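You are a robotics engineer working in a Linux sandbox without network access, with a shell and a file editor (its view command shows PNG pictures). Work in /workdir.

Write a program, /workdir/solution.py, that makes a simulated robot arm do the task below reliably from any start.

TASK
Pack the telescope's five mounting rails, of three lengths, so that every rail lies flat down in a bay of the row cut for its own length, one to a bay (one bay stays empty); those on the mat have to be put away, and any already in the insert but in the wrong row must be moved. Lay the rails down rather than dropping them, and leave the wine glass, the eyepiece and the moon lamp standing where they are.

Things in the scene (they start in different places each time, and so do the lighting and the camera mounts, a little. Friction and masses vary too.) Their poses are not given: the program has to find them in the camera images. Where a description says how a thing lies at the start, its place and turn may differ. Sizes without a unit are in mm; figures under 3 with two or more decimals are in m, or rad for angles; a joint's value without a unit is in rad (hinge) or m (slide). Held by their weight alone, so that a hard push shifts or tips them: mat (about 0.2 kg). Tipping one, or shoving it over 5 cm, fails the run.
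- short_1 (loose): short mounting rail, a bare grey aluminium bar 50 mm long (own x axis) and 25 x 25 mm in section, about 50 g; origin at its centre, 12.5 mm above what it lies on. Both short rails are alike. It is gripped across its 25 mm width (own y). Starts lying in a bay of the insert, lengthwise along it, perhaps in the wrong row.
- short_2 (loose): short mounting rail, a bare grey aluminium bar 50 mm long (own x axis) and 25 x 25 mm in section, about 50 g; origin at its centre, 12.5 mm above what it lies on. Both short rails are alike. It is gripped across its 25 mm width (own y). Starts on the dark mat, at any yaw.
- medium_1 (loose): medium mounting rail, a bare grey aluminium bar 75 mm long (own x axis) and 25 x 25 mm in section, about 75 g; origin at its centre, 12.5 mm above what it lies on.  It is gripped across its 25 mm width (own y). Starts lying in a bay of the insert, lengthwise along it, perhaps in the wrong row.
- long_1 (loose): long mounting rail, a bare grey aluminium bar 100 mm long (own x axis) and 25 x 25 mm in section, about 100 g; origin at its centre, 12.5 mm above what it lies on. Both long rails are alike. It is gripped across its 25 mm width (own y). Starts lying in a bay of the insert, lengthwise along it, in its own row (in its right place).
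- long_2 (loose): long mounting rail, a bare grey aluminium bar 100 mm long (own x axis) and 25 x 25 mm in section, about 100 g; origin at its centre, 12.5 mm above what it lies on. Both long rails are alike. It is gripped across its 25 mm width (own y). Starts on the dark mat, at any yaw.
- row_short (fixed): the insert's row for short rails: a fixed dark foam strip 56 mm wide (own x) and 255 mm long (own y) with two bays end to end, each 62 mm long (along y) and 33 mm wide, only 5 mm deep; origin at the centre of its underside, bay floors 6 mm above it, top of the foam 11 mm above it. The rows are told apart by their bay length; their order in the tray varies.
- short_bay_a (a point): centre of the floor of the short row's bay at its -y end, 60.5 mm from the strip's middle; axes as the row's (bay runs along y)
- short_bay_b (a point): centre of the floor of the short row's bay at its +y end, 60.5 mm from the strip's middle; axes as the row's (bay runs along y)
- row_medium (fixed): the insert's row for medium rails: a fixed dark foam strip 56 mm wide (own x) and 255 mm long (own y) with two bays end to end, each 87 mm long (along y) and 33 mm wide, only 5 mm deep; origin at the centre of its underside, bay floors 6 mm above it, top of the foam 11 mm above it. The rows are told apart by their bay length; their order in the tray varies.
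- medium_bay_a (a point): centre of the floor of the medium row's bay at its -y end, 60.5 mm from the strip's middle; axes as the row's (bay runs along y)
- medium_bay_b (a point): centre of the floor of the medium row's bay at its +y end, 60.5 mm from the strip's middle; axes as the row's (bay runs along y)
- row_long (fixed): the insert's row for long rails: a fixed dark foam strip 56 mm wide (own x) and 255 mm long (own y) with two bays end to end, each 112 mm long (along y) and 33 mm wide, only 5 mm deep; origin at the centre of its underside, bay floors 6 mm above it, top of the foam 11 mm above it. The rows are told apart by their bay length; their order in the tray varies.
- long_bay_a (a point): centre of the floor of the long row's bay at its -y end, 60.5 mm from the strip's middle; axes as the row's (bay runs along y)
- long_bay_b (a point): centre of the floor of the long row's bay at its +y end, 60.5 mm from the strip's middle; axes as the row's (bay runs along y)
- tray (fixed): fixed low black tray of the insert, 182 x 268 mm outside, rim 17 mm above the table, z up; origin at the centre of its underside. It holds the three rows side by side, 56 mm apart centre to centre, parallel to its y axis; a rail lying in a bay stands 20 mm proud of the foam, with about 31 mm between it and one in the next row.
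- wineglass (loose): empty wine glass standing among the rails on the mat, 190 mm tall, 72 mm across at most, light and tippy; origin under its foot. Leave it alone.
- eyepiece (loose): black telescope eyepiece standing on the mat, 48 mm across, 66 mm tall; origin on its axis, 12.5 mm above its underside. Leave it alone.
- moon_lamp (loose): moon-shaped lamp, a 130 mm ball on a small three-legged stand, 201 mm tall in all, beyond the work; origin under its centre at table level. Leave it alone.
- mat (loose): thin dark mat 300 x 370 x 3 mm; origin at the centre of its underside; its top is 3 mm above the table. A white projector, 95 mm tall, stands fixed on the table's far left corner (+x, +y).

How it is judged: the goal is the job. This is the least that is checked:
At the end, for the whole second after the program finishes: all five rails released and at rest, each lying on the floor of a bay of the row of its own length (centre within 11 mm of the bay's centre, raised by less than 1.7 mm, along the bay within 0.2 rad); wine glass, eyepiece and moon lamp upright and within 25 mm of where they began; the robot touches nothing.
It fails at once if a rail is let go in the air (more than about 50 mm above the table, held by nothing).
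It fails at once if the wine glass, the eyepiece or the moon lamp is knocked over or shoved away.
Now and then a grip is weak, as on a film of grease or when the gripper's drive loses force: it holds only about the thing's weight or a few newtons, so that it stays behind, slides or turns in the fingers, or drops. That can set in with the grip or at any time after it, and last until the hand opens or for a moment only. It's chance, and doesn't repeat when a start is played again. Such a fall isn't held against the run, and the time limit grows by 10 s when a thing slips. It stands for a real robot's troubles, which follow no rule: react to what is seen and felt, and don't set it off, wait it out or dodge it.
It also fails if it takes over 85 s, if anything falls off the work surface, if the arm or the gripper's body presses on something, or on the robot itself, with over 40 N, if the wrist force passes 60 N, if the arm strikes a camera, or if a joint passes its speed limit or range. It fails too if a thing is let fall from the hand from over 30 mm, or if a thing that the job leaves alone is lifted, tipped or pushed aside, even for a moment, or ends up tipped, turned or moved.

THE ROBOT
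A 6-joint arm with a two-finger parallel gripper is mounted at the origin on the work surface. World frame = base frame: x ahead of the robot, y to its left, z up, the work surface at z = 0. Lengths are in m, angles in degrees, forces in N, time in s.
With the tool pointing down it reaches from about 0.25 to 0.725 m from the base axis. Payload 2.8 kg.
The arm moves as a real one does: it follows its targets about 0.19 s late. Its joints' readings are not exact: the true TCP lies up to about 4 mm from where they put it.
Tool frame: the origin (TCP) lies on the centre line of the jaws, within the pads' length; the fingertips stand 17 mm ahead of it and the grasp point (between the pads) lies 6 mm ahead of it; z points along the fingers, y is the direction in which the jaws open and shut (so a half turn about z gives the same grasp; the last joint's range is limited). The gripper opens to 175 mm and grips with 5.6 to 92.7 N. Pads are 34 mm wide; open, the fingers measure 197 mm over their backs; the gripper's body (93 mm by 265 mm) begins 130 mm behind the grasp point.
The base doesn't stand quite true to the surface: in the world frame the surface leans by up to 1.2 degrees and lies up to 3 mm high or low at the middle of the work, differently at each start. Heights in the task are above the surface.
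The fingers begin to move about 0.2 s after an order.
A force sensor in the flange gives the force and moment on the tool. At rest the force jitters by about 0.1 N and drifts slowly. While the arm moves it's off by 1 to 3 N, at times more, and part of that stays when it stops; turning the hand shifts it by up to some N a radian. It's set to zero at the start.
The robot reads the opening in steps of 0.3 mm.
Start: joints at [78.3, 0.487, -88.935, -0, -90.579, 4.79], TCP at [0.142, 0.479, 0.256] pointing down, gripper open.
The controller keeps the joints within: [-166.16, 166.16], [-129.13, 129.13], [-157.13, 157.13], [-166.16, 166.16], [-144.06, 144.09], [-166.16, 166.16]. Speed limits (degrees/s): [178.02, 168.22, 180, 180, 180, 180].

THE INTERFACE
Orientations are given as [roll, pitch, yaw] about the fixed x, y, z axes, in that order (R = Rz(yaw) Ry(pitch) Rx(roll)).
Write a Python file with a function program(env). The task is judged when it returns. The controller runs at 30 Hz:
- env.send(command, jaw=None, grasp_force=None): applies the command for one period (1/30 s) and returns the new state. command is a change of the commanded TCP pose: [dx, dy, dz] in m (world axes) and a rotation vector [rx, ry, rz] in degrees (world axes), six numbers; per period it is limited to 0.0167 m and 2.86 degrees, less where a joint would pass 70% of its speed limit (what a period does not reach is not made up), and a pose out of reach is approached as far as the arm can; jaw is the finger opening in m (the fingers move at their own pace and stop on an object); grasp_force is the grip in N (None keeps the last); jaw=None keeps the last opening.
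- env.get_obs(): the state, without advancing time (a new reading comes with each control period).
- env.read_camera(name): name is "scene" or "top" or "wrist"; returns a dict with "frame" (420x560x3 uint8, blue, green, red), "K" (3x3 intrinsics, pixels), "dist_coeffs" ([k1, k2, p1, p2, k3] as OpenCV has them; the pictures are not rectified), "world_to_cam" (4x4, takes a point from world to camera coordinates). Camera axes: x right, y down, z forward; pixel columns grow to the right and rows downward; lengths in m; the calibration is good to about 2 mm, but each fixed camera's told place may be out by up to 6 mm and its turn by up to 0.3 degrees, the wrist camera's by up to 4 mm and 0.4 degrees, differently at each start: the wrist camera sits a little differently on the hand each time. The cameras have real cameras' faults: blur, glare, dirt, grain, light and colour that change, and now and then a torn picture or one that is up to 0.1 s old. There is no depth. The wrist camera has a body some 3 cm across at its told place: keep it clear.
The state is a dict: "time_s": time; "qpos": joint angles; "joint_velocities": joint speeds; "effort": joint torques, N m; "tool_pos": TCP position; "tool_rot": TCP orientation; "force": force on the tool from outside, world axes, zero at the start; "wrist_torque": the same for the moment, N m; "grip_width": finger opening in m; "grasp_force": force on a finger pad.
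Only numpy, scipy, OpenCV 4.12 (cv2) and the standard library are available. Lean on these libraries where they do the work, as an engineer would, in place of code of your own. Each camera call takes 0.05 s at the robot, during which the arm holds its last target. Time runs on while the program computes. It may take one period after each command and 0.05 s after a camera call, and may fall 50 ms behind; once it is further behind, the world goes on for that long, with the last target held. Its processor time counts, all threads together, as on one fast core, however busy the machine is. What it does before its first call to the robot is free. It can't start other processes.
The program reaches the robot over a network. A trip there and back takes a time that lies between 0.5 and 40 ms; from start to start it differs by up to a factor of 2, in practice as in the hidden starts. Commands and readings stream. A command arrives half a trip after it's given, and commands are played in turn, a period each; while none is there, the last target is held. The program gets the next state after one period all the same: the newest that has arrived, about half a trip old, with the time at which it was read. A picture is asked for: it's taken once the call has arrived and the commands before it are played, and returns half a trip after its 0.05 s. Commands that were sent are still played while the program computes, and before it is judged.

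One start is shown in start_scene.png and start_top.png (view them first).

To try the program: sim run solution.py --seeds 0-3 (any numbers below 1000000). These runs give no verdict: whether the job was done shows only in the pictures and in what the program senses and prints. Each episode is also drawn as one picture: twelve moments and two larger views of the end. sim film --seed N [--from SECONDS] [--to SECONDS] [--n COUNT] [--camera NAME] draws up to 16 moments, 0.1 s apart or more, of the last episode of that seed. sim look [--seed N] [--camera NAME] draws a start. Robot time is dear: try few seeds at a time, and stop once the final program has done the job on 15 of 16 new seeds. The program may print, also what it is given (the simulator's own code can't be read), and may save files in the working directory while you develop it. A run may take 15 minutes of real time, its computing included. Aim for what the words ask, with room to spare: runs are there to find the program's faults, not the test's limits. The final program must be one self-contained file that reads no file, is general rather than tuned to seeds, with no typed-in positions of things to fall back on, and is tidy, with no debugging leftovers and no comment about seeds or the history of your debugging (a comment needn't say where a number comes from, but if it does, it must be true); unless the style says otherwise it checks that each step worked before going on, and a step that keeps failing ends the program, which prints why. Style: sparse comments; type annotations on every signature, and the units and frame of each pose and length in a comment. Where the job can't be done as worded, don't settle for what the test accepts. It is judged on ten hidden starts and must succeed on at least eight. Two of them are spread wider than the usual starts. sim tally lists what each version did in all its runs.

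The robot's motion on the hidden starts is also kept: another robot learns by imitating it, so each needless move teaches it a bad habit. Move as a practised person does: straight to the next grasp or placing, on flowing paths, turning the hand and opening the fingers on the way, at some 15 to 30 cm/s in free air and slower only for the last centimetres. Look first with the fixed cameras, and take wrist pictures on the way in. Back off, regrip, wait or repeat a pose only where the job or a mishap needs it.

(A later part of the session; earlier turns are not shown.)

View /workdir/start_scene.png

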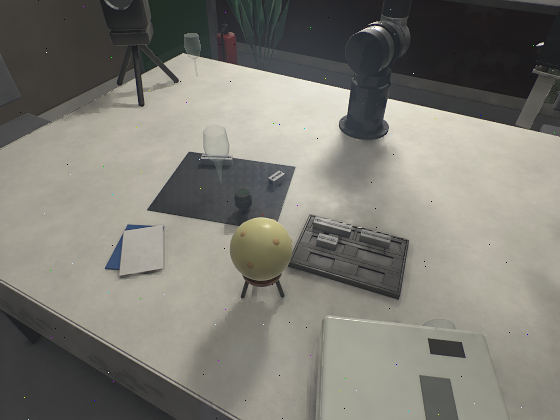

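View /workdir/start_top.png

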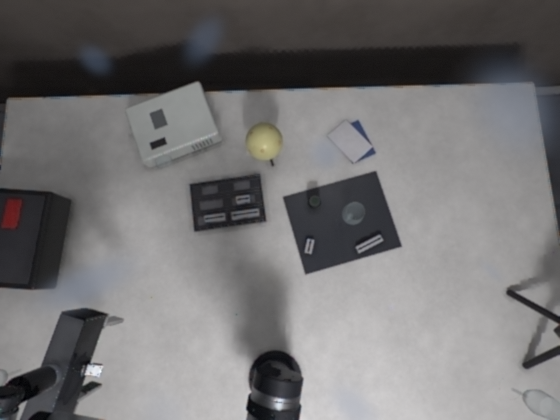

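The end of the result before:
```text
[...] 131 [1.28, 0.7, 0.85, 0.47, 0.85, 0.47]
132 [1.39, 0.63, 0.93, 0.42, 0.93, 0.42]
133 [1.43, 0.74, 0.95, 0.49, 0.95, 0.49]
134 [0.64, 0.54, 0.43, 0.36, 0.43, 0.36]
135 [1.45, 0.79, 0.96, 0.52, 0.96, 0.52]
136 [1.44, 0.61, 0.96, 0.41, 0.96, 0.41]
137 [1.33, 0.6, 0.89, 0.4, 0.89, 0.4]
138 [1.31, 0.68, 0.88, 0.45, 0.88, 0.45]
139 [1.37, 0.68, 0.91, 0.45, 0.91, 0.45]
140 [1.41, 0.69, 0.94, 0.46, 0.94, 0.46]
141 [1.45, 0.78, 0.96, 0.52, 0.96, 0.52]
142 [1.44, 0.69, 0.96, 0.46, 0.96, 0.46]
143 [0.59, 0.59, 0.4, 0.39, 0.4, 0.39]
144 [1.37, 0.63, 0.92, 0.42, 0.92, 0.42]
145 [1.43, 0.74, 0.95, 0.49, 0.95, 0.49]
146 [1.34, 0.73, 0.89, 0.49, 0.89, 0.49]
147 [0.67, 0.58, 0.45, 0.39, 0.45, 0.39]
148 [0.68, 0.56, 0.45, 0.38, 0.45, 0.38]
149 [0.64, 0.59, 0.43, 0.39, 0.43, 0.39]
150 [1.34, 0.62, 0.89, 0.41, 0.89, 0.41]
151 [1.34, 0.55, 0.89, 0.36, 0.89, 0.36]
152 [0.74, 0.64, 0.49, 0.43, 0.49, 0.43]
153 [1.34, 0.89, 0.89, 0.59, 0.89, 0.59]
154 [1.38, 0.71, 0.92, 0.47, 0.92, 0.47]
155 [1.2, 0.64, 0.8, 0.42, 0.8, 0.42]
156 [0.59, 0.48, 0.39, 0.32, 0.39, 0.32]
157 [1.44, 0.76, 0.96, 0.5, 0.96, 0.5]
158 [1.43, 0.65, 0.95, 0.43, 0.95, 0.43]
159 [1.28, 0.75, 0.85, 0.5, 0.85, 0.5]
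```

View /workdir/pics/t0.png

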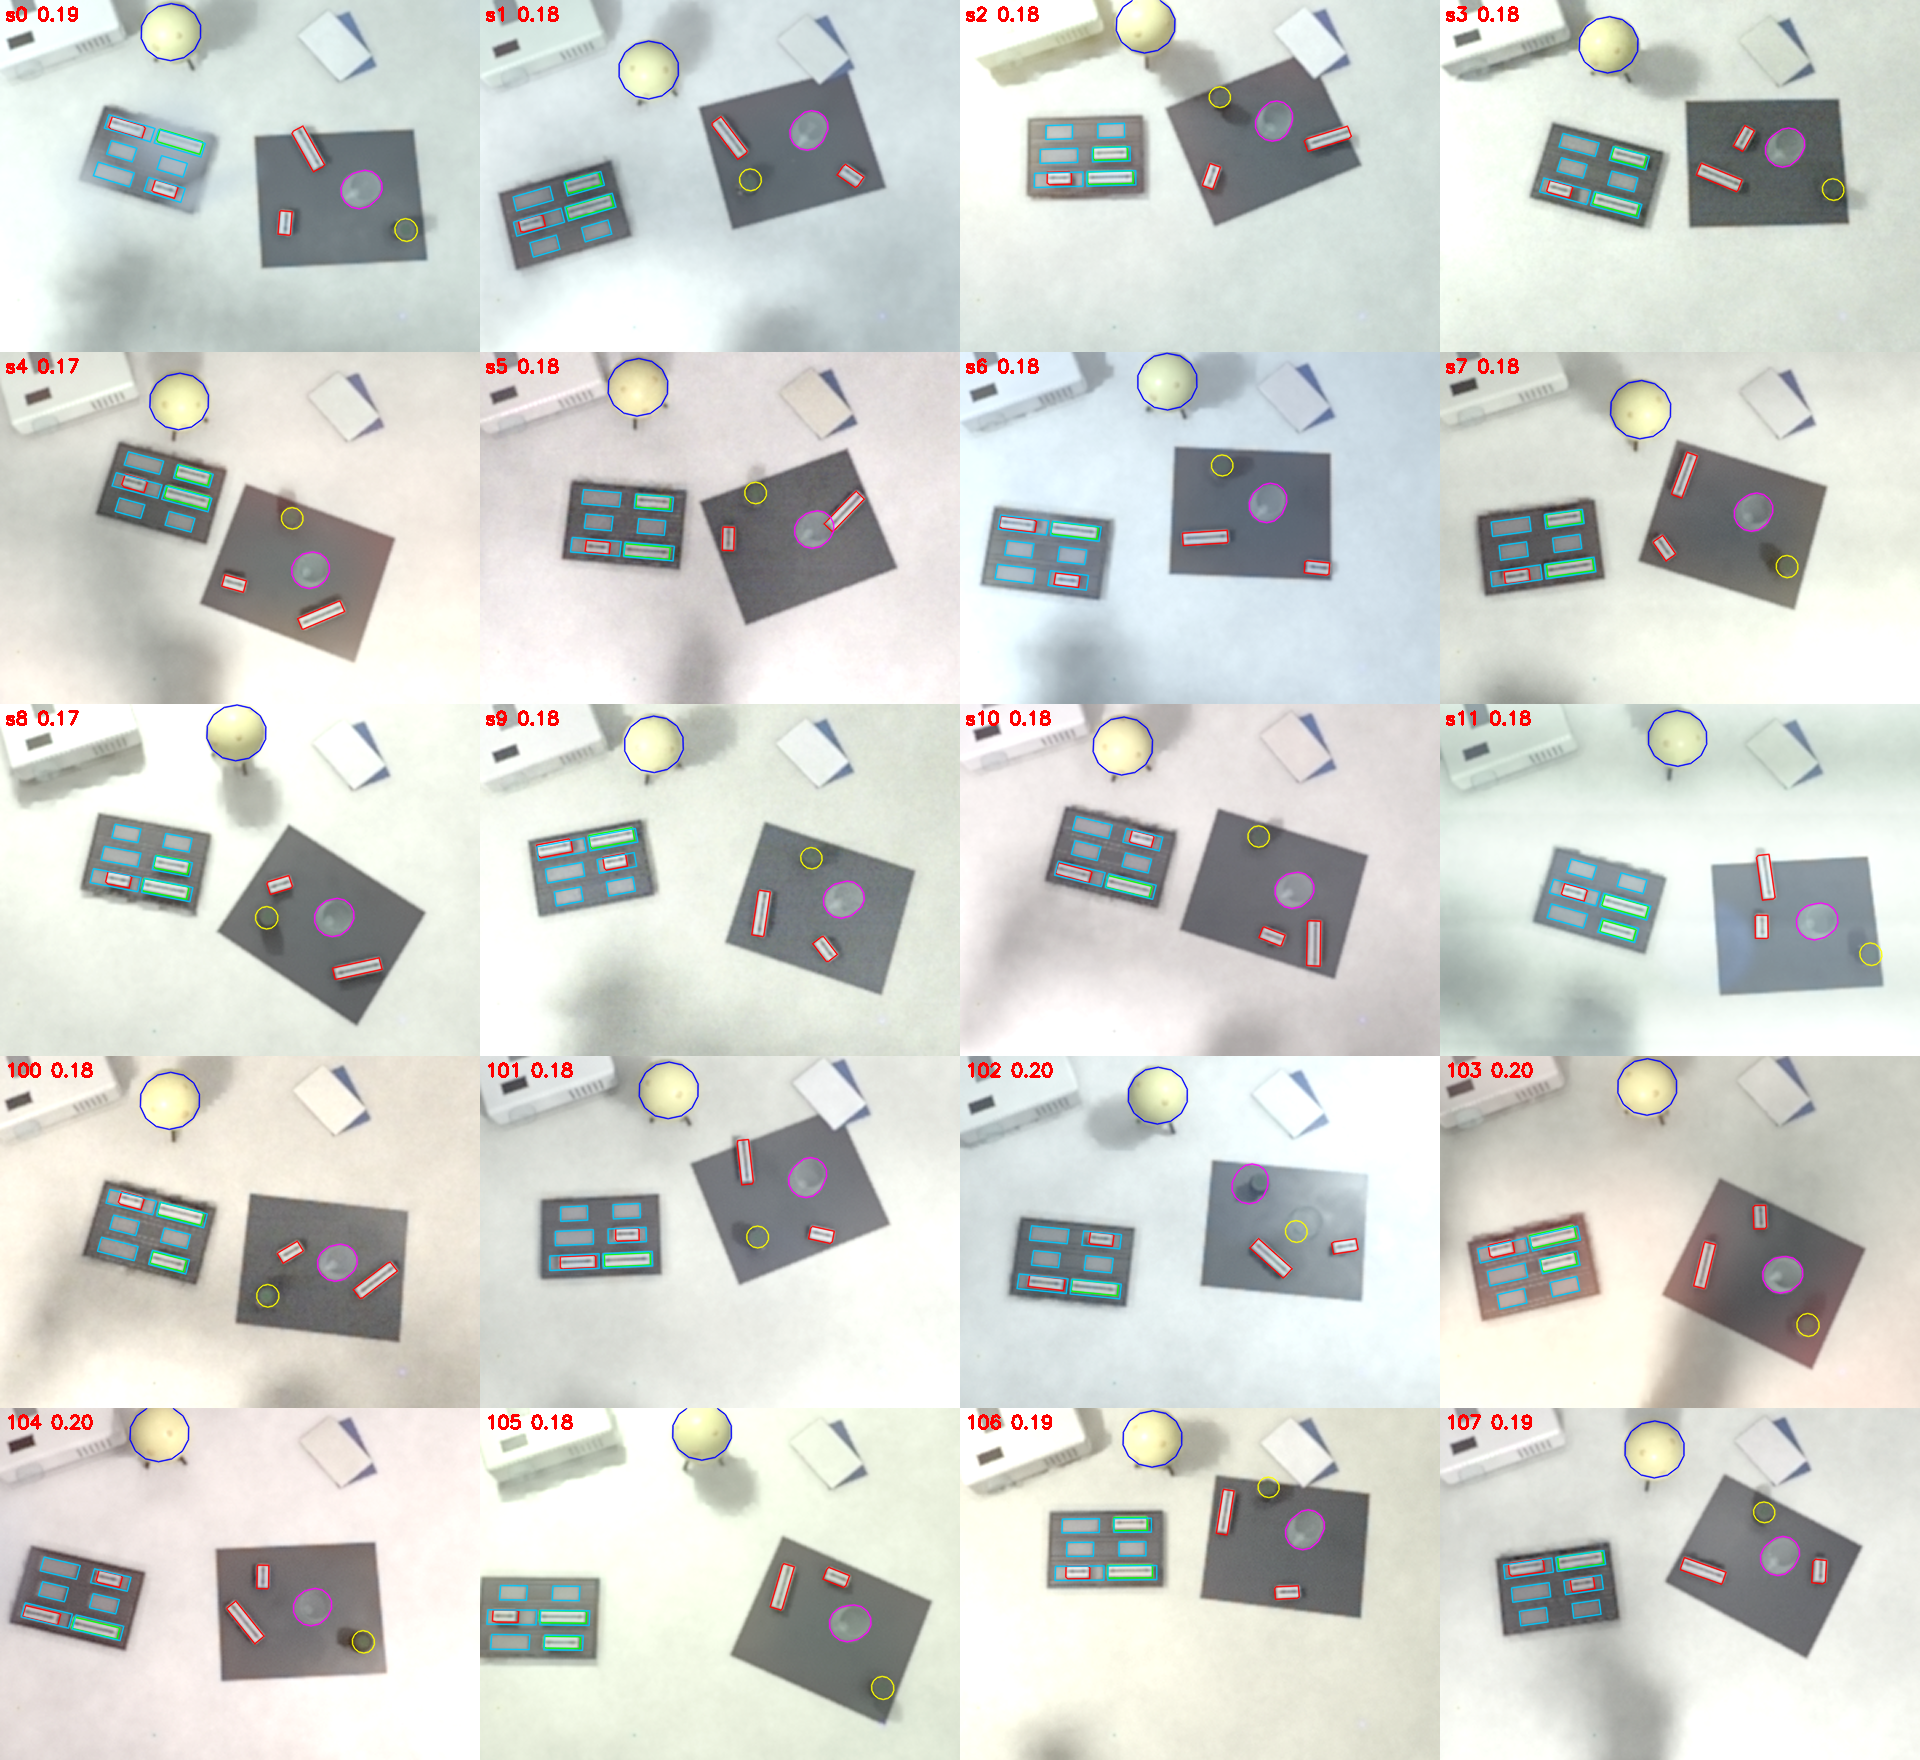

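View /workdir/pics/t1.png

View /workdir/pics/t2.png

View /workdir/pics/t3.png

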